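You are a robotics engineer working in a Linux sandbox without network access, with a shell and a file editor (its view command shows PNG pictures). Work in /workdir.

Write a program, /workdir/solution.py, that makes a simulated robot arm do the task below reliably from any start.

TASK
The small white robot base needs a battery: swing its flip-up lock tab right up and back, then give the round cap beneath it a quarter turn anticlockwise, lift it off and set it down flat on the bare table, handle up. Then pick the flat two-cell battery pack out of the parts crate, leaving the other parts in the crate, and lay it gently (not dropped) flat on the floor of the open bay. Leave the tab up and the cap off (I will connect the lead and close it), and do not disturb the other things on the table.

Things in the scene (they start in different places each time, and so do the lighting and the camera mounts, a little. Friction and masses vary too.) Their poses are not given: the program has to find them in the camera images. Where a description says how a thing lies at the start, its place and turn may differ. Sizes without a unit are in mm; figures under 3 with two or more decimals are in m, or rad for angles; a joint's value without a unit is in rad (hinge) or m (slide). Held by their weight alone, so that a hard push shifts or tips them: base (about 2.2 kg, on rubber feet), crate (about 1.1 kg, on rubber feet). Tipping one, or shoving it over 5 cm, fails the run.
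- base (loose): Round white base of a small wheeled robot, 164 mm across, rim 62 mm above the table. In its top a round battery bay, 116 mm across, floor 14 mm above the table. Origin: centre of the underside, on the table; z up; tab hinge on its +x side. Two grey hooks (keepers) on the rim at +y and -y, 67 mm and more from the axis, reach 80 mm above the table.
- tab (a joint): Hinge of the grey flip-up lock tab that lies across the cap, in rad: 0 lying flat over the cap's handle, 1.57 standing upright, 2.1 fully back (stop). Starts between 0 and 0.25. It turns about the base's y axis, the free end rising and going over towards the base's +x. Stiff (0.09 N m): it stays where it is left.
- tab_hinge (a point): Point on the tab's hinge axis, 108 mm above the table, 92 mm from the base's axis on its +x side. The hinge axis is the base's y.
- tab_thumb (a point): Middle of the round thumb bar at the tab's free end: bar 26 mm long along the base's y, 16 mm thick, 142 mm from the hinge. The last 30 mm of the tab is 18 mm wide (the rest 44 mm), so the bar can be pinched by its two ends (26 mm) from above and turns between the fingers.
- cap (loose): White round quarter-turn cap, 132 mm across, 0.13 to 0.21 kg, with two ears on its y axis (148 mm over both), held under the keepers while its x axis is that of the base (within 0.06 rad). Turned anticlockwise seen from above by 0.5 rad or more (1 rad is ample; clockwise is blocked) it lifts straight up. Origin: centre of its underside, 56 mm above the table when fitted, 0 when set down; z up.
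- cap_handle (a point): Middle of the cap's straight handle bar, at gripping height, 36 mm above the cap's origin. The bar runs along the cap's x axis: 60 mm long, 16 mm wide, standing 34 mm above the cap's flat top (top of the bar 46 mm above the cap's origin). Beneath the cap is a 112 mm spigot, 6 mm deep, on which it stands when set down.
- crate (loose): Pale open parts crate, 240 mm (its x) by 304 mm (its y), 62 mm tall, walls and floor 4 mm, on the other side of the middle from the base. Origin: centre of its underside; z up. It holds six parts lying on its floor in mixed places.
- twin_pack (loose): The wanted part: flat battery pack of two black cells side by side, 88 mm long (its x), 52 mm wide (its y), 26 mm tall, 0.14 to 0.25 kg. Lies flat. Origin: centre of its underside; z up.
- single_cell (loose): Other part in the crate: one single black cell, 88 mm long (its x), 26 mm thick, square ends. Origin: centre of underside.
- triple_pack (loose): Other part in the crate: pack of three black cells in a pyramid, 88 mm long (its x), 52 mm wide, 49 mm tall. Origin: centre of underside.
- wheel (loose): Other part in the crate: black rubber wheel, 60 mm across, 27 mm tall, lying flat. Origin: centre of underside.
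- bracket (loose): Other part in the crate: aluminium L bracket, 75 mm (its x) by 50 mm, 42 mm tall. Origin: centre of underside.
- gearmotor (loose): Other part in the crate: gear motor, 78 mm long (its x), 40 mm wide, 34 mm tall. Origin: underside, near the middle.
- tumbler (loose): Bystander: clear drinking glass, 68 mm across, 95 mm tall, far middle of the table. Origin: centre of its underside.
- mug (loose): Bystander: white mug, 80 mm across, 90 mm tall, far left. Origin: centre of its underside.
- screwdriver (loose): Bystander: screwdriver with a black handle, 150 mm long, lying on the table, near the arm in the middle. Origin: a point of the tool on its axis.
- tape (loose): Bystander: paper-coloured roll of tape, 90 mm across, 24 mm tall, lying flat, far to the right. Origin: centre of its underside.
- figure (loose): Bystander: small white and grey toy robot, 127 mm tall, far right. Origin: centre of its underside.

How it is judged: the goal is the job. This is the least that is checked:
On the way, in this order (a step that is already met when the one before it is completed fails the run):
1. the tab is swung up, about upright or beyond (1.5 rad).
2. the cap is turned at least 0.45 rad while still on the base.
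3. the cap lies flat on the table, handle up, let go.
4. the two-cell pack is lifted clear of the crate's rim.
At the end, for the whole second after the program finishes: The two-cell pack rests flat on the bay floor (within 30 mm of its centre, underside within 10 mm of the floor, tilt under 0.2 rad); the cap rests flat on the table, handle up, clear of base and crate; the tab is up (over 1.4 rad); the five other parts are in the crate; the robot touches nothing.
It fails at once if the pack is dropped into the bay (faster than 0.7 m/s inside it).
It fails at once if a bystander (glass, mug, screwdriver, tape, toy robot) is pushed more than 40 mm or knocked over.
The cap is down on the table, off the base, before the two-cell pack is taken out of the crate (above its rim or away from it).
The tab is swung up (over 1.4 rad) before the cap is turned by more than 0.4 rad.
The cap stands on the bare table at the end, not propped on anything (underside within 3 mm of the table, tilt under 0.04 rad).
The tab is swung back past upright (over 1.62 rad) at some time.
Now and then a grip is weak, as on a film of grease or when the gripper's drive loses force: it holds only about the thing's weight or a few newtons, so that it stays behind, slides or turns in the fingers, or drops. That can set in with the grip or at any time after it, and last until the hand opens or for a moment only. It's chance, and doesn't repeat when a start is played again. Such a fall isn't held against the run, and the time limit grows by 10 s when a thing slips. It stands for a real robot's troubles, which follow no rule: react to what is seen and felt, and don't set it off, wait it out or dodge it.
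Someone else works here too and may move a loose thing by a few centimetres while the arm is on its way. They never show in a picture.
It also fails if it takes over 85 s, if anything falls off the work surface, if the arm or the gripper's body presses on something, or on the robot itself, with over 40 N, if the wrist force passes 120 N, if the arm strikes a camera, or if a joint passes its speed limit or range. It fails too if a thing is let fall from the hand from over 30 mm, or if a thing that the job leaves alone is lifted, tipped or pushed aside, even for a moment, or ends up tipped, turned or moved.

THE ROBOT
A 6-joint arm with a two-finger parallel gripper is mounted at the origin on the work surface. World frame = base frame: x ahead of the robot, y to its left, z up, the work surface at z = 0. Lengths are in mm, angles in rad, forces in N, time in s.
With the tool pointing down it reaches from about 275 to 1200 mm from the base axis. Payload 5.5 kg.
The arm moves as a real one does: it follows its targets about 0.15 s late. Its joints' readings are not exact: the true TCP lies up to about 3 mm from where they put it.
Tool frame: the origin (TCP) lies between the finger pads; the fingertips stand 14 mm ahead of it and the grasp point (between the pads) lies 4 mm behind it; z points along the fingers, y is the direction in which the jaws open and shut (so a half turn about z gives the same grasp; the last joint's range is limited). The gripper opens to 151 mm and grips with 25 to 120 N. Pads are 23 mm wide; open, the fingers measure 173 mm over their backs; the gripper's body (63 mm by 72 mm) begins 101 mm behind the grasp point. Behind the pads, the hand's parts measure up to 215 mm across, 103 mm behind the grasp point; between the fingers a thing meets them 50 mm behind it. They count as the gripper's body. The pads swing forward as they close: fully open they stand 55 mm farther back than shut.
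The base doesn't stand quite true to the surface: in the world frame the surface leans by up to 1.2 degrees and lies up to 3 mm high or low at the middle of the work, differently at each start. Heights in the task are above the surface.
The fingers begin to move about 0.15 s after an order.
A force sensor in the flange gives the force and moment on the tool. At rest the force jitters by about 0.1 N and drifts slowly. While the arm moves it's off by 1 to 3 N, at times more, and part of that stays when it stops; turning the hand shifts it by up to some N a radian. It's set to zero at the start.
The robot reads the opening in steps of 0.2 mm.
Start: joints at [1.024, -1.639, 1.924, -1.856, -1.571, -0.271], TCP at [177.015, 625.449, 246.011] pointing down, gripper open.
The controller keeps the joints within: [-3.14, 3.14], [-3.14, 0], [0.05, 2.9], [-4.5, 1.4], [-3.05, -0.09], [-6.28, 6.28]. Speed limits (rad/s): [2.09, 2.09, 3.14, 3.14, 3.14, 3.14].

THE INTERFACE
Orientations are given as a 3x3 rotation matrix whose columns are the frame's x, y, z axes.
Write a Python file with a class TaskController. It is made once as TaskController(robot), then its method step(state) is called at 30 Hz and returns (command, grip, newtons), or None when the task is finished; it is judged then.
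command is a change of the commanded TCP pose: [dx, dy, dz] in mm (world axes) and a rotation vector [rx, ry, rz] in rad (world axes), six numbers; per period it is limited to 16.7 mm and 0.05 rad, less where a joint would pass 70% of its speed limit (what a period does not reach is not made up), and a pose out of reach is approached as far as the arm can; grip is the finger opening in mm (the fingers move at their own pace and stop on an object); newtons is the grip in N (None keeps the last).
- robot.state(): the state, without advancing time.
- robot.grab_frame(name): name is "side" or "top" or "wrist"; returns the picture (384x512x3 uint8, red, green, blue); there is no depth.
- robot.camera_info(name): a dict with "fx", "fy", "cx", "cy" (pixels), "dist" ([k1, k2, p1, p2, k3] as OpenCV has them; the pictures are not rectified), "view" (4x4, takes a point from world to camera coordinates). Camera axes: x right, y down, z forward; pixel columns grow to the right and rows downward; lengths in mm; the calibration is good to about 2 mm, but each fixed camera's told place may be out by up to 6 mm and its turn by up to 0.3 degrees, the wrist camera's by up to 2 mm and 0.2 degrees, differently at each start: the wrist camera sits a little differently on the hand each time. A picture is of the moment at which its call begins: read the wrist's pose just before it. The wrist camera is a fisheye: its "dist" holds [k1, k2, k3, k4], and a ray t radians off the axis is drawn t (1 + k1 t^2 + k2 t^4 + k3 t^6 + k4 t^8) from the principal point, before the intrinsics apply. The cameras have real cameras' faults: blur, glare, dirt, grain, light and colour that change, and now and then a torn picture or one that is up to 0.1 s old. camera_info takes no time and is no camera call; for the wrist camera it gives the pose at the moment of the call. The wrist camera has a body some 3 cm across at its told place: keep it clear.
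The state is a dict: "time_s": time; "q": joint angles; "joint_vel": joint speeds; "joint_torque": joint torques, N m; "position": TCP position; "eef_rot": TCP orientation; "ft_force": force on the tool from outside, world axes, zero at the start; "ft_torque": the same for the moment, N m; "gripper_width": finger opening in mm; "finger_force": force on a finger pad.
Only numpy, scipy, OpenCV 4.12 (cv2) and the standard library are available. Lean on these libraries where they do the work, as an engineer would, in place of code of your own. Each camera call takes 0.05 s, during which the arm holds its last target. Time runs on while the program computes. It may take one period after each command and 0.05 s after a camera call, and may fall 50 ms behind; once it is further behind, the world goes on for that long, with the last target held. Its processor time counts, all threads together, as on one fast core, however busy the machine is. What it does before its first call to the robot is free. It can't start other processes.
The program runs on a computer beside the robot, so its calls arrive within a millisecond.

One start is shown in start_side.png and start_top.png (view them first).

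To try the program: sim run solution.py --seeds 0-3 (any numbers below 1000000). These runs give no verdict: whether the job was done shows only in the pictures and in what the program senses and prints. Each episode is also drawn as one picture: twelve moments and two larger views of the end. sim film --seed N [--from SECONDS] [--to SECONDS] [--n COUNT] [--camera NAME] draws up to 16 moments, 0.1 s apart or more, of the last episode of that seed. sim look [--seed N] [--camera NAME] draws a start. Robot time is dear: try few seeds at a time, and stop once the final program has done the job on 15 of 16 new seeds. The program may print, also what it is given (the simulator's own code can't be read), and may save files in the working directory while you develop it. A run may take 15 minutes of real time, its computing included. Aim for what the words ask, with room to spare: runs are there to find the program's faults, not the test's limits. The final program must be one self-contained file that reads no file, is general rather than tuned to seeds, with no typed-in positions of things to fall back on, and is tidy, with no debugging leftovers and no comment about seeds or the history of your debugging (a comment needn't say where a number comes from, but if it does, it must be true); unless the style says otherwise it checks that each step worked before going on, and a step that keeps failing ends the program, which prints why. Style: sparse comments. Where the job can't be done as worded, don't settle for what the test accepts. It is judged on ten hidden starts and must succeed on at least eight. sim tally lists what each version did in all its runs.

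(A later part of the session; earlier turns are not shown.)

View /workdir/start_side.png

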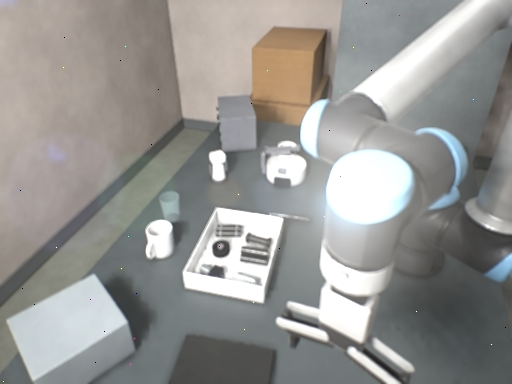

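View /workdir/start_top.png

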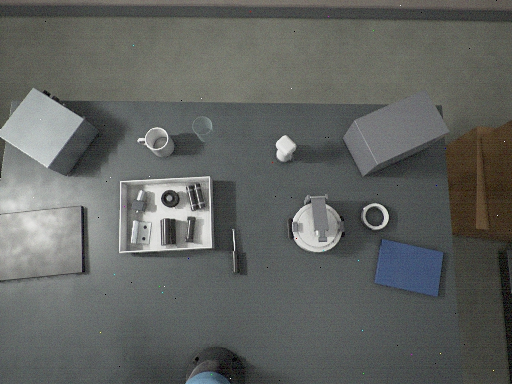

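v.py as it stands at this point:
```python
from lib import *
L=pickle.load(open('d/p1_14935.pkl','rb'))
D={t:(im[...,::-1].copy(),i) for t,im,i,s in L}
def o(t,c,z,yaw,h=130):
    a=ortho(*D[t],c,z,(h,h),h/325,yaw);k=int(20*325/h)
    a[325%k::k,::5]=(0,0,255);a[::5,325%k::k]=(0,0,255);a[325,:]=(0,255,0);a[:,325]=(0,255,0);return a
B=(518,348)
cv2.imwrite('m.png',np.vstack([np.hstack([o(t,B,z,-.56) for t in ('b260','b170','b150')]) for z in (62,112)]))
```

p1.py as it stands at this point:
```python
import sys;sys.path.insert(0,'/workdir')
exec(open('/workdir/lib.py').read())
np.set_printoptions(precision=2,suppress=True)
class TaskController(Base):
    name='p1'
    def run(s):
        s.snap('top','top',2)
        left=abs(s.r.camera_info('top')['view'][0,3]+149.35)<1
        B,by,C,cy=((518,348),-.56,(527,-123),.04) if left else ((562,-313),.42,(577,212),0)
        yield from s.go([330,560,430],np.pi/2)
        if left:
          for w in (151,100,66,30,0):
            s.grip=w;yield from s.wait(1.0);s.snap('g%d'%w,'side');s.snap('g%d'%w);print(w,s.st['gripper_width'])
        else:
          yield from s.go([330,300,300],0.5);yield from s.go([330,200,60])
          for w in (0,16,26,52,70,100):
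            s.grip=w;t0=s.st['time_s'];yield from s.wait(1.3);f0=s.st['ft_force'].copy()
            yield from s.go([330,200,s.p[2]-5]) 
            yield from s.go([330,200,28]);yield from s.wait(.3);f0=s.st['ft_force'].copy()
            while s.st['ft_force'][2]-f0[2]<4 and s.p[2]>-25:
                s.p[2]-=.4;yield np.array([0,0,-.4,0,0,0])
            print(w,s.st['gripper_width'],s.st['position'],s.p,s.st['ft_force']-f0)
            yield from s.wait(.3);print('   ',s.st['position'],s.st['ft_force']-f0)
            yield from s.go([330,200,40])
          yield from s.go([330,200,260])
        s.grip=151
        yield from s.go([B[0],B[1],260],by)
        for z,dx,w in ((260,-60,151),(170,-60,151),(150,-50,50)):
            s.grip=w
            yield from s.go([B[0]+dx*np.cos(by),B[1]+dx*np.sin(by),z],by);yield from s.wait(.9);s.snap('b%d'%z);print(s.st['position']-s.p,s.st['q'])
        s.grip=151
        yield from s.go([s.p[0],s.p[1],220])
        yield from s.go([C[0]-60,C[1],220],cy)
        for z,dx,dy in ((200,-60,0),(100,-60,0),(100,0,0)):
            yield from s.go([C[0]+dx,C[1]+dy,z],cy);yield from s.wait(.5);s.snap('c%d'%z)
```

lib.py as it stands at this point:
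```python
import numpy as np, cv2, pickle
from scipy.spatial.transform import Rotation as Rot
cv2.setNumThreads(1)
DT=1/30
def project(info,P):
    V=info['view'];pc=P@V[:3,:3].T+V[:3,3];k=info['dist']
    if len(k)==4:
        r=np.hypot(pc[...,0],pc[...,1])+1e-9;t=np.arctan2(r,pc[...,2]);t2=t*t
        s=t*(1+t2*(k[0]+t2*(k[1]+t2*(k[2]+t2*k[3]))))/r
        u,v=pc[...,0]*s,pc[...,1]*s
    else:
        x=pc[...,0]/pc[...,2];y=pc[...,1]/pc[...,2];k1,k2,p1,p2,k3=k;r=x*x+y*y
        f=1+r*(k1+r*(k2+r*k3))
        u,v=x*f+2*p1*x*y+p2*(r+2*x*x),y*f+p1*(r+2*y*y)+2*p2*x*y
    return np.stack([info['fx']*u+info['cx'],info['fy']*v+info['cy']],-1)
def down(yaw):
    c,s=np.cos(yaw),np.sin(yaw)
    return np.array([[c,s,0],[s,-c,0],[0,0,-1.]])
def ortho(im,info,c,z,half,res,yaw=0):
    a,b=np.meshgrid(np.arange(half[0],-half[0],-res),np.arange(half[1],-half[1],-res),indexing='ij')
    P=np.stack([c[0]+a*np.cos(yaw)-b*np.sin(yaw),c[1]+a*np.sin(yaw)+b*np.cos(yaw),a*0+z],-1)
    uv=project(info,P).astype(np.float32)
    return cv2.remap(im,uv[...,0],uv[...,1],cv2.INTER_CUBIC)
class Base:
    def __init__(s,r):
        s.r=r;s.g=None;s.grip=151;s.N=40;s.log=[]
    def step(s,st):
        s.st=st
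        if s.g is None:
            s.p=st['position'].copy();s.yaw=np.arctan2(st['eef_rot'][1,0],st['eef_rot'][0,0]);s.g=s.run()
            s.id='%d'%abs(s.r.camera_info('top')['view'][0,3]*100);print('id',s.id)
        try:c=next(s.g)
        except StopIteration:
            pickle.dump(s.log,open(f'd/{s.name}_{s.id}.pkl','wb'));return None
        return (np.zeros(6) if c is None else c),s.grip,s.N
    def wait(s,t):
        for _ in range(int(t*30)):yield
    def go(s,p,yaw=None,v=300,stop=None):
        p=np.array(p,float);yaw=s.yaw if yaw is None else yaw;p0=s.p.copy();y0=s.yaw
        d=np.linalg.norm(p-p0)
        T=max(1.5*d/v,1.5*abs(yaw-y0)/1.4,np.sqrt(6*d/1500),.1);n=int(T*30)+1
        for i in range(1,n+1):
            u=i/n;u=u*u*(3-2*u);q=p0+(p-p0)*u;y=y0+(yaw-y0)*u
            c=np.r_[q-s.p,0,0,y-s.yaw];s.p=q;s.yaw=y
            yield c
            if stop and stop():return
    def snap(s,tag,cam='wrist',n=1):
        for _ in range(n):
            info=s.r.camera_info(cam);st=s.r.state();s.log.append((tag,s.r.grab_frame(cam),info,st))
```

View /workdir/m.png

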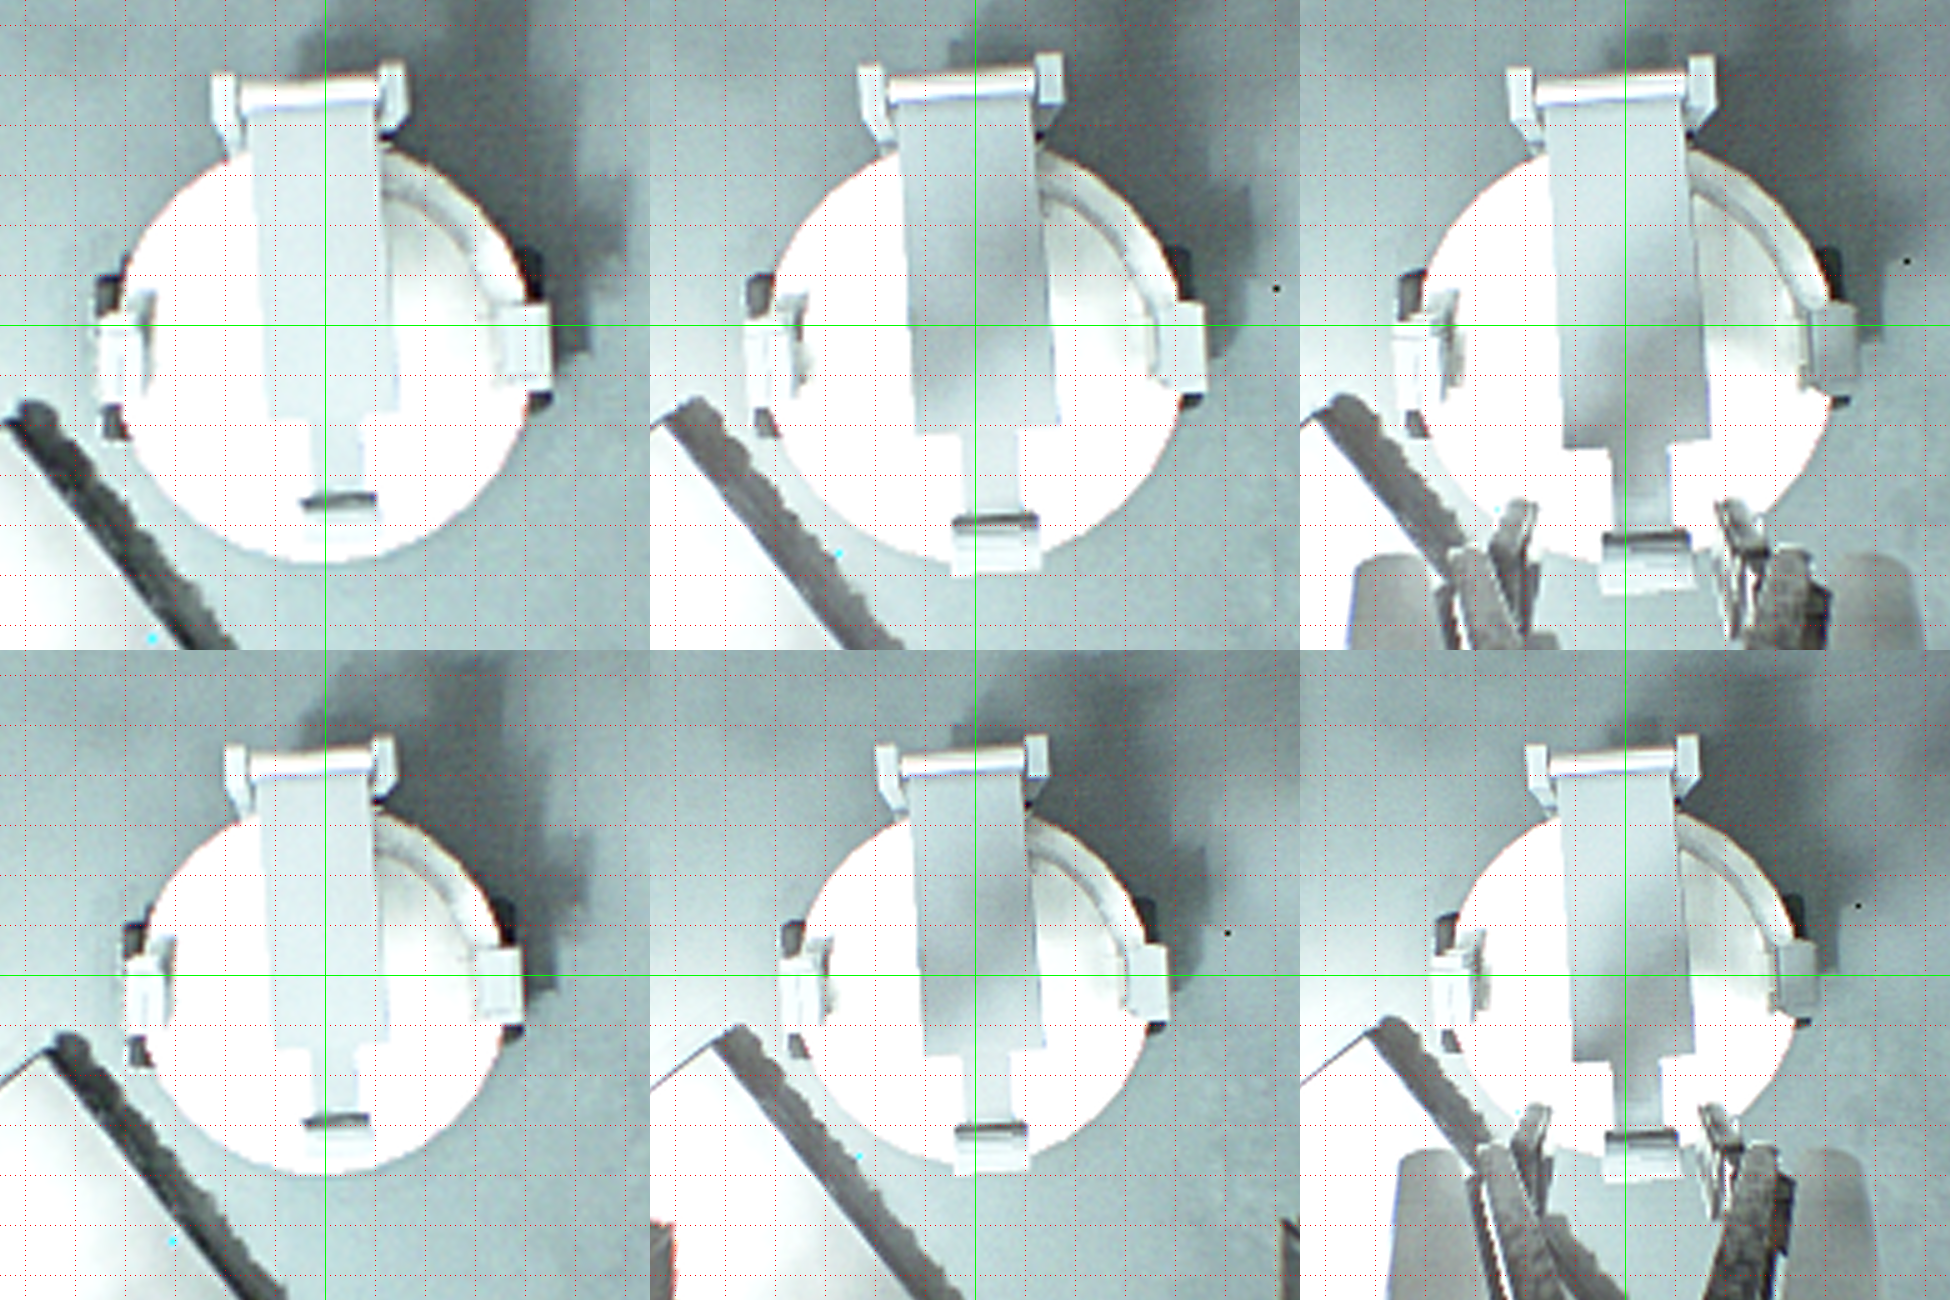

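```bash
cd /workdir; cat > vis.py <<'E'
import cv2
import numpy as np
from scipy.spatial.transform import Rotation

cv2.setNumThreads(1)

# ---------------------------------------------------------------- geometry

HINGE = np.array([92.0, 0.0, 108.0])
TAB_LENGTH = 142.0
TAB_STOP = 2.1
RIM = 62.0
CAP_SEAT = 56.0
BAY_FLOOR = 14.0
CRATE_FLOOR = 4.0
CRATE_HALF = np.array([120.0, 152.0])
X, Y, Z, YAW, ROLL, PITCH, TAB = range(7)


def pose(x, y, z=0.0, yaw=0.0):
    return np.array([x, y, z, yaw, 0.0, 0.0, 0.0])


def frame(origin=(0, 0, 0), yaw=0.0, pitch=0.0, roll=0.0):
    (ca, cb, cc), (sa, sb, sc) = np.cos([yaw, pitch, roll]), np.sin([yaw, pitch, roll])
    return np.array([[ca * cb, ca * sb * sc - sa * cc, ca * sb * cc + sa * sc, origin[0]],
                     [sa * cb, sa * sb * sc + ca * cc, sa * sb * cc - ca * sc, origin[1]],
                     [-sb, cb * sc, cb * cc, origin[2]],
                     [0, 0, 0, 1]])


def frame_of(p):
    return frame(p[:3], p[YAW], p[PITCH], p[ROLL])


def apply(T, points):
    return np.asarray(points, float) @ T[:3, :3].T + T[:3, 3]


def wrap(angle, period=2 * np.pi):
    return (angle + period / 2) % period - period / 2


def unit(v):
    return v / (np.linalg.norm(v, axis=-1, keepdims=True) + 1e-9)


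def setback(width):
    """How far the pads stand back from their place when shut."""
    return 80.0 - np.sqrt(80.0 ** 2 - (width / 2) ** 2)


class Prism:
    """Convex solid with sampled edges. shade: 1 paler than its background, -1 darker, 0 either, None unused."""

    def __init__(self, corners, low, high, axis=2, shade=0, on_tab=False, spacing=4.0, hides=True):
        self.shade, self.on_tab, self.hides = shade, on_tab, hides
        a = np.c_[corners, np.zeros(len(corners))]
        b = np.roll(a, -1, 0)
        up = np.array([0.0, 0.0, 1.0])
        sides = unit(np.cross(b - a, up))
        samples = []
        for i, side in enumerate(sides):
            for start, end, other in ((a[i] + low * up, b[i] + low * up, -up),
                                      (a[i] + high * up, b[i] + high * up, up),
                                      (a[i] + low * up, a[i] + high * up, sides[i - 1])):
                n = max(1, round(np.linalg.norm(end - start) / spacing))
                samples += [(start + (k + 0.5) / n * (end - start), unit(end - start), side, other) for k in range(n)]
        self.points, self.tangents, self.face1, self.face2 = np.roll(samples, axis + 1, 2).transpose(1, 0, 2)
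        self.normals = np.roll(np.vstack([sides, up, -up]), axis + 1, 1)
        self.offsets = np.r_[(sides * a).sum(1), high, -low]

    def outline(self, eye):
        ray = eye - self.points
        return ((ray * self.face1).sum(1) > 0) != ((ray * self.face2).sum(1) > 0)

    def covers(self, points, eye):
        gap = self.offsets - 0.3 - points @ self.normals.T
        rate = (eye - points) @ self.normals.T + 1e-9
        t = gap / rate
        return np.where(rate < 0, t, 0).max(1).clip(0) < np.where(rate > 0, t, 1).min(1)


def box(x, y, z, **options):
    x, y = sorted(x), sorted(y)
    return Prism([(x[0], y[0]), (x[1], y[0]), (x[1], y[1]), (x[0], y[1])], *z, **options)


def cylinder(radius, low, high, centre=(0, 0), **options):
    t = np.linspace(0, 2 * np.pi, max(12, int(radius * 1.1)), endpoint=False)
    return Prism(centre + radius * np.c_[np.cos(t), np.sin(t)], low, high, **options)


BODY = [cylinder(82, RIM - 1, RIM, shade=1), cylinder(81, 6, RIM - 2, shade=None)]
for s in (-1, 1):
    BODY += [box((-17, 17), (67 * s, 86 * s), (76, 80)),
             box((84, 100), (26 * s, 34 * s), (100, 116))]
LOCK_TAB = [box((-112, 0), (-22, 22), (-3, 3), on_tab=True),
            box((-142, -112), (-9, 9), (-3, 3), on_tab=True),
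            cylinder(8, -13, 13, (0, -TAB_LENGTH), axis=1, on_tab=True),
            cylinder(6, -25, 25, axis=1, on_tab=True)]
BASE = BODY + LOCK_TAB
CAP = [cylinder(66, 6, 12, shade=1), box((-30, 30), (-8, 8), (12, 46), spacing=3)]
CRATE = [box((-120, 120), (-152, 152), (RIM - 1, RIM), shade=1, spacing=8, hides=False)]
CELLS = [cylinder(13, -44, 44, (y, 13), axis=0, shade=-1) for y in (-13, 13)]
PACK = CELLS


def link_frames(p):
    T = frame_of(p)
    return T, T @ frame(HINGE, pitch=p[TAB])


class Edges:
    """The outline points of a model that a view should show."""

    def __init__(self, model, p, view):
        links = link_frames(p)
        eyes = [apply(np.linalg.inv(T), view.eye) for T in links]
        rows = []
        for i, solid in enumerate(model):
            if solid.shade is not None:
                m = solid.outline(eyes[solid.on_tab])
                rows.append(np.c_[solid.points[m], solid.tangents[m], solid.face1[m] + solid.face2[m],
                                  np.tile([solid.shade, solid.on_tab, i], (m.sum(), 1))])
        self.rows = np.vstack(rows)
        world = self.world(p)
        seen = view.sees(world)
        local = [apply(np.linalg.inv(T), world) for T in links]
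        for i, solid in enumerate(model):
            if solid.hides:
                seen &= ~solid.covers(local[solid.on_tab], eyes[solid.on_tab]) | (self.rows[:, 11] == i)
        self.rows = self.rows[seen]
        self.shade, self.solid = self.rows[:, 9], self.rows[:, 11].astype(int)

    def world(self, p, offset=0.0):
        body, tab = link_frames(p)
        points = self.rows[:, :3] + offset
        return np.where(self.rows[:, 10:11] > 0, apply(tab, points), apply(body, points))

    def outward(self, p, mapping):
        """Mapped points, and unit normals there that point off the solid."""
        at = mapping(self.world(p))
        along = unit(mapping(self.world(p, self.rows[:, 3:6])) - at)
        normal = along[:, ::-1] * (1, -1)
        out = mapping(self.world(p, self.rows[:, 6:9])) - at
        return at, normal * np.sign((normal * out).sum(1))[:, None]


# ---------------------------------------------------------------- vision

class View:
    """A picture with its camera model and the pose of the hand that may block it."""

    def __init__(self, picture, info, state):
        self.picture, self.info = picture, info
        self.log = cv2.GaussianBlur(np.log(picture.mean(2, dtype=np.float32) + 30), (0, 0), 0.6)
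        self.wrist = len(info["dist"]) == 4
        self.tool = np.eye(4)
        self.tool[:3, :3], self.tool[:3, 3] = state["eef_rot"], state["position"]
        self.width = state["gripper_width"]
        self.shift = np.zeros(3)

    @property
    def eye(self):
        V = self.info["view"]
        return -V[:3, :3].T @ V[:3, 3] + self.shift

    def project(self, points):
        c = apply(self.info["view"], points - self.shift)
        k = self.info["dist"]
        if self.wrist:
            r = np.hypot(c[..., 0], c[..., 1]) + 1e-9
            t = np.arctan2(r, c[..., 2])
            scale = t * np.polyval([*k[::-1], 1], t * t) / r
            u, v = c[..., 0] * scale, c[..., 1] * scale
        else:
            x, y = c[..., 0] / c[..., 2], c[..., 1] / c[..., 2]
            r2 = x * x + y * y
            scale = np.polyval([k[4], k[1], k[0], 1], r2)
            u = x * scale + 2 * k[2] * x * y + k[3] * (r2 + 2 * x * x)
            v = y * scale + 2 * k[3] * x * y + k[2] * (r2 + 2 * y * y)
        return np.stack([self.info["fx"] * u + self.info["cx"], self.info["fy"] * v + self.info["cy"]], -1)

    def sample(self, uv):
        uv = uv.astype(np.float32)
        return cv2.remap(self.log, uv[..., 0], uv[..., 1], cv2.INTER_CUBIC, borderMode=cv2.BORDER_REPLICATE)

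    def sees(self, points):
        """False where the hand is in front of a point."""
        seen = np.ones(points.shape[:-1], bool)
        if self.wrist:
            inverse = np.linalg.inv(self.tool)
            eye = apply(inverse, self.eye)
            ray = apply(inverse, points) - eye
            tip, half = 17 - setback(self.width), self.width / 2
            for x, z_max, y_min, y_max in ((13, tip, half - 3, half + 18), (-13, tip, half - 3, half + 18),
                                           (24, tip - 42, half - 8, half + 38), (24, -80, 0, half + 38)):
                t = (x - eye[0]) / np.minimum(ray[..., 0], -1e-6)
                y, z = abs(eye[1] + t * ray[..., 1]), eye[2] + t * ray[..., 2]
                seen &= ~((t < 1) & (z < z_max) & (y >= y_min) & (y < y_max))
        return seen

    def onto_plane(self, points, z):
        eye = self.eye
        return (eye + (points - eye) * ((z - eye[2]) / (points[:, 2:] - eye[2])))[:, :2]

    def plan(self, centre, half, z, step):
        """World points of a level grid, and the picture rectified onto it."""
        x, y = (c + np.arange(-h, h + step, step) for c, h in zip(centre, half))
        grid = np.stack(np.broadcast_arrays(x[:, None], y[None, :], z), -1)
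        return grid, self.sample(self.project(grid))


def edge_strength(slope):
    return slope / (abs(slope) + 0.04)


def support(model, p, view):
    """Edge evidence, -1 to 1, at each visible outline point."""
    edges = Edges(model, p, view)
    if len(edges.rows) == 0:
        return np.zeros(1), np.zeros(1, int)
    at, normal = edges.outward(p, view.project)
    slope = (view.sample((at - normal)[None]) - view.sample((at + normal)[None]))[0] / 2
    return edge_strength(np.where(edges.shade == 0, abs(slope), slope * edges.shade)), edges.solid


def search(model, guess, view, reach, yaws, level, step=3.0, count=1):
    """Best places and turns of a model's outline within reach of a guess."""
    z = guess[Z] + level
    outlines = []
    for yaw in yaws:
        p = guess.copy()
        p[YAW] = yaw
        edges = Edges(model, p, view.unblocked())
        at, normal = edges.outward(p, lambda points: view.onto_plane(points, z))
        outlines.append((p, np.rint((at - p[:2]) / step).astype(int), normal * edges.shade[:, None]))
    margin = max(abs(cells).max() for _, cells, _ in outlines)
    grid, image = view.plan(guess[:2], np.add(reach, (margin * step,) * 2), z, step)
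    slopes = -np.stack(np.gradient(cv2.GaussianBlur(image, (0, 0), 0.8)), -1)
    slopes *= view.sees(grid)[..., None] / (np.linalg.norm(slopes, axis=2, keepdims=True) + 0.04)
    found = []
    for p, cells, normal in outlines:
        template = np.zeros((2 * margin + 1, 2 * margin + 1, 2), np.float32)
        np.add.at(template, tuple((cells + margin).T), normal / len(cells))
        scores = cv2.matchTemplate(slopes, template, cv2.TM_CCORR)
        for _ in range(count):
            _, score, _, (j, i) = cv2.minMaxLoc(scores)
            found.append((score, np.r_[grid[i + margin, j + margin, :2], p[2:]]))
            cv2.circle(scores, (j, i), int(25 / step), -1, -1)
    best = []
    for score, p in sorted(found, key=lambda f: -f[0]):
        if all(np.linalg.norm(p[:2] - q[:2]) > 25 for q in best):
            best.append(p)
    return best[:count]


def match(edges, p, view, reach):
    """Nearest strong picture edge along each outline normal."""
    at, normal = edges.outward(p, view.project)
    steps = np.arange(-reach - 1, reach + 1.01, 0.5)
    profile = view.sample(at[:, None] + steps[:, None] * normal[:, None])
    slope = profile[:, :-2] - profile[:, 2:]
    steps = steps[2:-2]
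    shade = edges.shade[:, None]
    strength = np.where(shade == 0, abs(slope), slope * shade)
    left, mid, right = strength[:, :-2], strength[:, 1:-1], strength[:, 2:]
    peaks = np.where((mid >= left) & (mid > right) & (mid > 0.012), mid, 0)
    pick = np.arange(len(at)), (np.sqrt(peaks) * np.exp(-(steps / reach) ** 2)).argmax(1)
    vertex = 0.25 * (right - left)[pick] / np.maximum((2 * mid - left - right)[pick], 1e-6)
    target = at + (steps[pick[1]] + vertex.clip(-0.25, 0.25))[:, None] * normal
    return target, normal, edge_strength(peaks[pick]), np.sign(slope[:, 1:-1][pick])


def fit(model, guess, views, sigma, reaches=(5, 4, 3, 2, 2), calibrate=False):
    """Refines a pose so that the model's outline lies on the pictures' edges.

    Also solves for the bloom of pale areas and, on request, for the wrist camera's offset across the hand.
    Returns the pose, the share of the outline that was found, and the offset.
    """
    start = np.r_[guess, 0.0, 0.0, 0.0]
    sigma = np.r_[sigma, 0.3, [1.5 * calibrate] * 2]
    free = np.flatnonzero(sigma)
    nudge = np.array([0.1, 0.1, 0.1, 1e-3, 1e-3, 1e-3, 1e-3, 0.1, 0.1, 0.1])
    q, share = start.copy(), 0.0

    def shifted(q, view):
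        return np.r_[q[:3] - view.tool[:3, :2] @ q[8:], q[3:7]]

    def errors(q):
        return np.concatenate([((view.project(edges.world(shifted(q, view))) - target) * normal).sum(1) + q[7] * sign
                               for view, edges, target, normal, _, sign in matches])

    for reach in reaches:
        matches = []
        for view in views:
            edges = Edges(model, shifted(q, view), view)
            if len(edges.rows):
                matches.append((view, edges, *match(edges, shifted(q, view), view, reach)))
        if not matches:
            return guess, 0.0, np.zeros(2)
        strength = np.concatenate([m[4] for m in matches])
        error = errors(q)
        J = np.stack([(errors(q + nudge * (np.arange(10) == i)) - error) / nudge[i] for i in free], 1)
        move = np.zeros(len(free))
        for _ in range(4):
            weight = strength / (1 + ((error + J @ move) / (0.25 * reach)) ** 2)
            move = np.linalg.solve(J.T * weight @ J + np.diag(sigma[free] ** -2.0),
                                   -J.T * weight @ error - (q - start)[free] / sigma[free] ** 2)
        q[free] += move
        share = np.mean((strength > 0) & (abs(error + J @ move) < 0.8))
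    fit.bloom = q[7]
    return q[:7], share, q[8:]
import copy
def _unb(self):
    v=copy.copy(self);v.sees=lambda p:np.ones(p.shape[:-1],bool);return v
View.unblocked=_unb
E
cat > dbg.py <<'E'
import pickle,cv2,numpy as np,time
np.set_printoptions(precision=3,suppress=True,linewidth=160)
def overlay(V,view,items,c=None,h=75,size=640):
    if c is None:c=view.project(V.apply(V.frame_of(items[0][1]),[0,0,50]))
    k=size/(2*h);M=np.array([[k,0,size/2-k*c[0]],[0,k,size/2-k*c[1]]])
    im=cv2.warpAffine(view.picture[...,::-1].copy(),M,(size,size),flags=cv2.INTER_CUBIC)
    for m,p in items:
        e=V.Edges(m,p,view)
        for u in view.project(e.world(p))@M[:,:2].T+M[:,2]:cv2.circle(im,(int(u[0]*8),int(u[1]*8)),11,(0,0,255),-1,cv2.LINE_AA,3)
    return im
def sheet(ims,n=3,name='m.png'):
    ims=list(ims)
    while len(ims)%n:ims.append(ims[0]*0)
    cv2.imwrite(name,np.vstack([np.hstack(ims[i:i+n]) for i in range(0,len(ims),n)]))
E
cat > v.py <<'E'
import vis as V
from vis import *
from dbg import *
L=pickle.load(open('d/p1_14935.pkl','rb'))
D={t:View(im,i,s) for t,im,i,s in L}
t=time.time()
c=search(CRATE,pose(550,0),D['top'],(250,500),np.arange(-.6,.6,.05),62,4)[0];print(c,time.time()-t)
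b=search(BODY[:2],pose(550,0),D['top'],(250,500),[0],62,3,3);print(b,time.time()-t)
p=pose(506,352,0,-.51);p[TAB]=.2
vs=[D[k] for k in('b260','b170','b150')]
S=[30,30,6,.3,0,0,.3]
for v in vs:print(fit(BASE,p,[v],S),fit.bloom)
t=time.time();p,sh,_=fit(BASE,p,vs,S);print(p,sh,time.time()-t)
cs=[D[k] for k in('c200','c100')]
c,sh,_=fit(CRATE,c,cs,[30,30,6,.3,0.02,0.02,0]);print(c,sh,fit.bloom)
k=search(PACK,np.r_[c[:2],c[2]+4,c[3:]],cs[1],(90,120),np.arange(-1.57,1.57,.1),15,2,3);print(k)
k=[fit(PACK,q,cs,[30,30,3,.3,0,0,0]) for q in k];print(k)
sheet([overlay(V,v,[(BASE,p)]) for v in vs]+[overlay(V,v,[(CRATE,c)]+[(PACK,q[0]) for q in k],h=110) for v in cs]+[overlay(V,cs[1],[(PACK,k[0][0])],h=50)])
E
python3 v.py
```

View /workdir/m.png

```text
[ 528.   -124.      0.      0.05    0.      0.      0.  ] 0.9881026744842529
[array([516., 358.,   0.,   0.,   0.,   0.,   0.]), array([408., 358.,   0.,   0.,   0.,   0.,   0.])] 1.0684385299682617
(array([510.139, 352.92 ,   8.224,  -0.494,   0.   ,   0.   ,   0.15 ]), np.float64(0.6666666666666666), array([0., 0.])) 0.06716453034094742
(array([509.721, 351.39 ,   6.41 ,  -0.491,   0.   ,   0.   ,   0.24 ]), np.float64(0.6354166666666666), array([0., 0.])) 0.016267247395069982
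(array([509.856, 351.469,   5.115,  -0.491,   0.   ,   0.   ,   0.276]), np.float64(0.6824817518248175), array([0., 0.])) 0.07106523257720473
[509.809 351.699   5.889  -0.49    0.      0.      0.264] 0.6498829039812647 0.19627618789672852
[ 522.695 -125.493    5.532    0.036    0.015   -0.002    0.   ] 1.0 0.18369038606716095
[array([ 584.695, -211.493,    9.532,   -0.07 ,    0.015,   -0.002,    0.   ]), array([ 580.695, -123.493,    9.532,    0.03 ,    0.015,   -0.002,    0.   ]), array([ 612.695, -211.493,    9.532,    0.03 ,    0.015,   -0.002,    0.   ])]
[(array([ 586.031, -213.71 ,    8.466,   -0.033,    0.015,   -0.002,    0.   ]), np.float64(0.8804347826086957), array([0., 0.])), (array([ 580.181, -124.554,    7.524,    0.053,    0.015,   -0.002,    0.   ]), np.float64(0.7543103448275862), array([0., 0.])), (array([ 616.8  , -214.525,    9.131,   -0.031,    0.015,   -0.002,    0.   ]), np.float64(0.6236559139784946), array([0., 0.]))]
```

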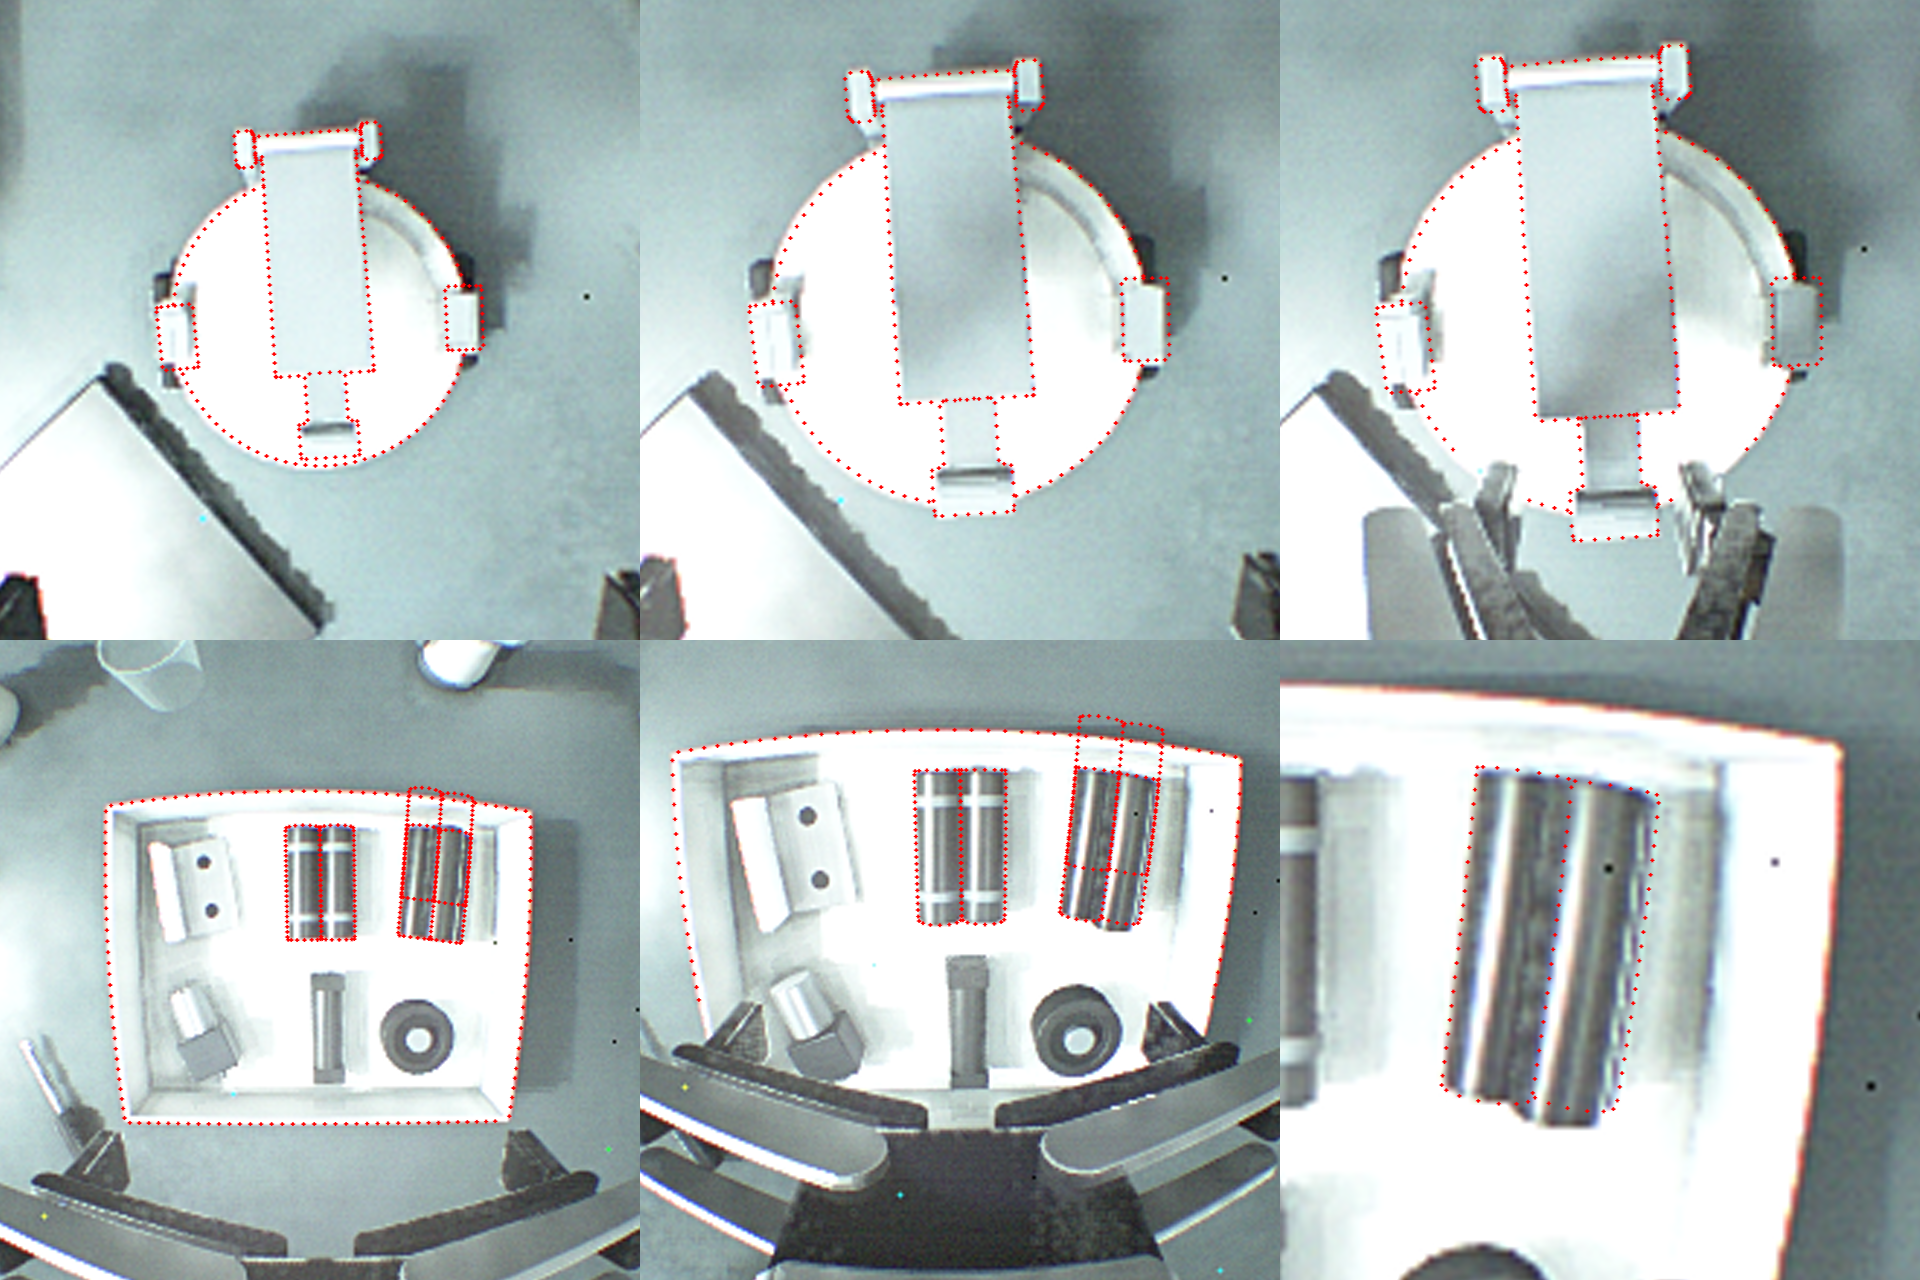

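```bash
cd /workdir; cat > p2.py <<'E'
exec(open('/workdir/vis.py').read())
exec(open('/workdir/lib.py').read().replace('class Base','class B0'))
np.set_printoptions(precision=2,suppress=True,linewidth=150)
class TaskController(B0):
    name='p2'
    def step(s,st):
        if not hasattr(s,'tr'):s.tr=[];s.log.append(('trace',s.tr))
        r=super().step(st);s.tr.append(np.r_[st['time_s'],st['position'],s.p,st['ft_force'],st['ft_torque'],st['gripper_width'],st['finger_force'],s.grip]);return r
    def look(s,tag,cam='wrist'):
        yield from s.wait(.4)
        info=s.r.camera_info(cam);st=s.r.state();im=np.median([s.r.grab_frame(cam) for _ in range(3)],0).astype(np.uint8)
        s.log.append((tag,im,info,st));return View(im,info,st)
    def touch(s,v=4):
        yield from s.wait(.3);f0=s.st['ft_force'].copy();z0=s.p[2]
        while s.st['ft_force'][2]-f0[2]<3 and s.p[2]>z0-16:
            s.p[2]-=v/30;yield np.array([0,0,-v/30,0,0,0])
        z=s.st['position'][2];d=z+.2-s.p[2];s.p[2]+=d;yield np.array([0,0,d,0,0,0])
        f=[]
        for _ in range(9):
            f.append(s.st['ft_force'][2]-f0[2]);yield
        print('touch',s.st['gripper_width'],z,np.array(f))
    def run(s):
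        top=yield from s.look('top','top')
        c=search(CRATE,pose(550,0),top,(250,500),np.arange(-.3,.3,.05),62,4)[0]
        b=search(BODY[:2],pose(550,0),top,(250,500),[0],62,3)[0];b[TAB]=.12
        sc=[]
        for y in np.arange(-1,1,.05):
            b[YAW]=y;sc.append((support(BASE,b,top)[0].mean(),y))
        b[YAW]=max(sc)[1];print(c,b)
        if s.id=='14935':
            yield from s.go([300,700,700],np.pi/2+.3,v=400)
            ax=np.array([.948,.318,0])*.6/30
            for _ in range(30):yield np.r_[0,0,0,ax]
            for w in (151,60,16):
                s.grip=w;yield from s.wait(.8);yield from s.look('g%d'%w,'side')
            for _ in range(30):yield np.r_[0,0,0,-ax]
            yield from s.go([350,500,300],v=400)
        s.grip=60;W=lambda q:apply(frame_of(b),q)
        yield from s.go(W([-20,0,215]),b[YAW]+np.pi/2)
        A=yield from s.look('A')
        b[:2]=search(BODY[:2],b,A,(50,50),[0],62,2)[0][:2]
        S=[30,30,6,.3,0,0,.3]
        b,sh,_=fit(BASE,b,[A],S,(7,5,4,3,2,2));print(b,sh)
        yield from s.go(W([-50,0,215]),b[YAW]);B=yield from s.look('B')
        b,sh,o=fit(BASE,b,[A,B],S,calibrate=True);print(b,sh,o)
        th=lambda a:W([92-142*np.cos(a),0,108+142*np.sin(a)])
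        yield from s.go(th(b[TAB])+[0,0,35],b[YAW]);C=yield from s.look('C')
        b,sh,o=fit(BASE,b,[A,B,C],S,calibrate=True);print(b,sh,o)
        def look(tag):
            v=yield from s.look(tag);v.shift=v.tool[:3,:2]@o;return v
        s.grip=44
        yield from s.go(th(b[TAB])+[0,0,2],b[YAW],v=80);yield from s.look('D')
        s.grip=0;s.N=25;yield from s.wait(.7);print('w',s.st['gripper_width'],s.st['ft_force']);yield from s.look('E')
        for i in range(1,121):
            u=i/120;u=u*u*(3-2*u);q=th(b[TAB]+u*(2.03-b[TAB]))+[0,0,2];d=q-s.p;s.p=q;yield np.r_[d,0,0,0]
        yield from s.look('F');print('w',s.st['gripper_width'],s.st['ft_force'])
        s.grip=50;yield from s.wait(.5);yield from s.go(s.p+[0,0,50])
        yield from s.go(W([-30,0,285]));G=yield from look('G')
        yield from s.go(W([-30,0,150]));H=yield from look('H')
        b[TAB]=2.03;b,sh,_=fit(BASE,b,[G,H],S);print(b,sh)
        yield from s.go(W([0,0,130]),b[YAW]);s.grip=40;yield from s.go(W([0,0,91]),v=80);yield from s.look('I')
        s.grip=0;s.N=35;yield from s.wait(.7);print('w',s.st['gripper_width'],s.st['ft_force'])
        yield from s.go(s.p,s.yaw+np.pi/2);yield from s.look('J');print('w',s.st['gripper_width'],s.st['ft_force'])
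        yield from s.go(s.p+[0,0,8],v=20);yield from s.go(s.p+[0,0,32],v=100);yield from s.look('K')
        spot=np.array([335,b[1]*.75]);yield from s.go(np.r_[spot,s.p[2]]);yield from s.go(np.r_[spot,b[2]+35+10]);yield from s.look('L')
        yield from s.touch(6);s.grip=50;yield from s.wait(.5);yield from s.go(s.p+[0,0,70]);yield from s.look('M')
        s.grip=100;yield from s.go([s.p[0],s.p[1],160])
        yield from s.go(W([-60,0,160]),b[YAW]);yield from s.look('N');yield from s.go(W([-150,0,160]))
        yield from s.go([c[0]-90,c[1],130],c[YAW]);V1=yield from look('c1')
        yield from s.go([c[0]-40,c[1]+60,130],c[YAW]);V2=yield from look('c2')
        c,sh,_=fit(CRATE,c,[V1,V2],[30,30,6,.3,.02,.02,0]);print(c,sh)
        q=apply(frame_of(c),[-165,np.sign(c[1])*110,0]);print('table',q)
        s.grip=0;yield from s.go([q[0],q[1],130],c[YAW]+np.pi/2);yield from s.go(q+[0,0,25],v=150);yield from s.touch()
        z=s.p[2];yield from s.go(s.p+[0,0,4]);s.grip=52;yield from s.wait(.6);yield from s.go(s.p-[0,0,4]);yield from s.touch();yield from s.go(s.p+[0,0,40])
E
sim run p2.py --seeds 0-2; ls d
```

```text
seed 0: ran (56.28 s, 0.17 s of it while the program computed)
  peaks (forces smoothed over 0.04 s; joint_speed as a share of its limit): {'wrist_N': 62.03, 'joint_speed': 0.57}
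  printed:
    id 14935
    [ 528.   -124.      0.      0.05    0.      0.      0.  ] [516.   358.     0.    -0.55   0.     0.     0.12]
    [510.61 350.67   8.92  -0.53   0.     0.     0.29] 0.6796116504854369
    [511.82 351.83  11.38  -0.51   0.     0.     0.28] 0.6788617886178862 [1.29 0.66]
    [511.59 351.48  10.68  -0.51   0.     0.     0.27] 0.6512226512226512 [1.23 0.53]
    w 24.14 [ 0.29 -7.32  0.29]
    w 24.14 [  5.55 -14.18  18.91]
    [512.44 353.17   9.64  -0.53   0.     0.     2.  ] 0.6173469387755102
    w 14.280000000000001 [  0.93 -11.83   4.75]
    w 14.280000000000001 [ 2.96 -5.09  0.88]
    touch 14.280000000000001 42.69349502893372 [ 5.89  5.33  0.82  0.24 -0.05  0.11  0.23 -0.   -0.06]
    [ 523.87 -126.19    5.32    0.04    0.01   -0.01    0.  ] 0.9950248756218906
    table [ 362.9  -241.99    3.34]
    touch 0.0 16.840464736716445 [14.63 12.57  5.7   1.45 -0.02 -0.19 -0.35 -0.24 -0.16]
    touch 52.02 18.505775009132364 [  5.6   -0.81 -10.41 -18.31 -23.61 -26.47 -28.78 -30.49 -31.28]
seed 1: ran (50.47 s, 0.25 s of it while the program computed)
  peaks (forces smoothed over 0.04 s; joint_speed as a share of its limit): {'wrist_N': 55.72, 'joint_speed': 0.48}
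  printed:
    id 12635
    [576. 212.   0.  -0.   0.   0.   0.] [ 564.   -314.      0.      0.45    0.      0.      0.12]
    [ 568.14 -330.15    0.34    0.42    0.      0.      0.03] 0.8146341463414634
    [ 569.19 -327.41    3.04    0.43    0.      0.     -0.01] 0.8241308793456033 [1.77 2.23]
    [ 569.31 -327.28    2.61    0.43    0.      0.     -0.01] 0.8289817232375979 [2.02 2.36]
    w 24.650000000000002 [-2.84 -0.01  0.28]
    w 24.48 [-5.92  3.05  3.71]
    [ 569.98 -327.38    1.59    0.43    0.      0.      2.01] 0.6977928692699491
    w 14.280000000000001 [-4.55  3.42  4.93]
    w 14.280000000000001 [0.29 3.53 0.99]
    touch 14.280000000000001 39.28455791833169 [5.02 5.2  2.66 1.85 1.48 1.39 1.14 1.09 1.01]
    [583.08 202.94   1.03  -0.03   0.     0.01   0.  ] 0.9858490566037735
    table [421.25 317.55   2.92]
    touch 0.0 17.491153233843043 [11.59 10.3   4.28  1.33 -0.23 -0.16 -0.25 -0.21 -0.41]
    touch 52.02 18.97902106982864 [  5.23   0.24  -8.21 -14.44 -18.77 -21.61 -23.55 -24.71 -25.55]
seed 2: ran (47.69 s, 0.21 s of it while the program computed)
  peaks (forces smoothed over 0.04 s; joint_speed as a share of its limit): {'wrist_N': 52.06, 'joint_speed': 0.56}
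  printed:
    id 16246
    [ 524.  -212.     0.    -0.1    0.     0.     0. ] [504.   277.     0.    -0.45   0.     0.     0.12]
    [496.38 270.55   4.31  -0.45   0.     0.     0.22] 0.7342995169082126
    [496.74 272.03   3.67  -0.42   0.     0.     0.21] 0.7191235059760956 [ 1.8  -0.17]
    [496.71 271.81   3.23  -0.42   0.     0.     0.2 ] 0.7626903553299492 [ 1.9  -0.19]
    w 24.48 [-3.23 -1.7   0.02]
    w 24.48 [ 0.21 -8.92 18.54]
    [498.88 274.04   4.11  -0.45   0.     0.     1.97] 0.7372881355932204
    w 14.790000000000001 [-7.04 -7.34 10.44]
    w 14.450000000000001 [ -2.28 -12.31  10.33]
    touch 14.450000000000001 37.573139435971264 [4.9  5.07 3.4  2.45 1.93 1.4  1.2  1.27 1.19]
    [ 520.56 -214.94   -0.74   -0.1     0.01   -0.01    0.  ] 0.9950738916256158
    table [ 345.3  -307.7    -2.91]
    touch 0.0 11.668315977030018 [13.29 11.85  5.35  1.59 -0.01 -0.22 -0.3  -0.47 -0.58]
    touch 52.02 13.32003418308083 [ -3.15  -7.69 -15.46 -21.4  -25.65 -28.59 -30.61 -31.95 -32.67]
seed 0 drawn, picture: /workdir/pics/film_7_0.png
seed 1 drawn, picture: /workdir/pics/film_7_1.png
seed 2 drawn, picture: /workdir/pics/film_7_2.png
3 run
p1_14935.pkl
p2_12635.pkl
p2_14935.pkl
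p2_16246.pkl
start_0.pkl
start_1.pkl
```

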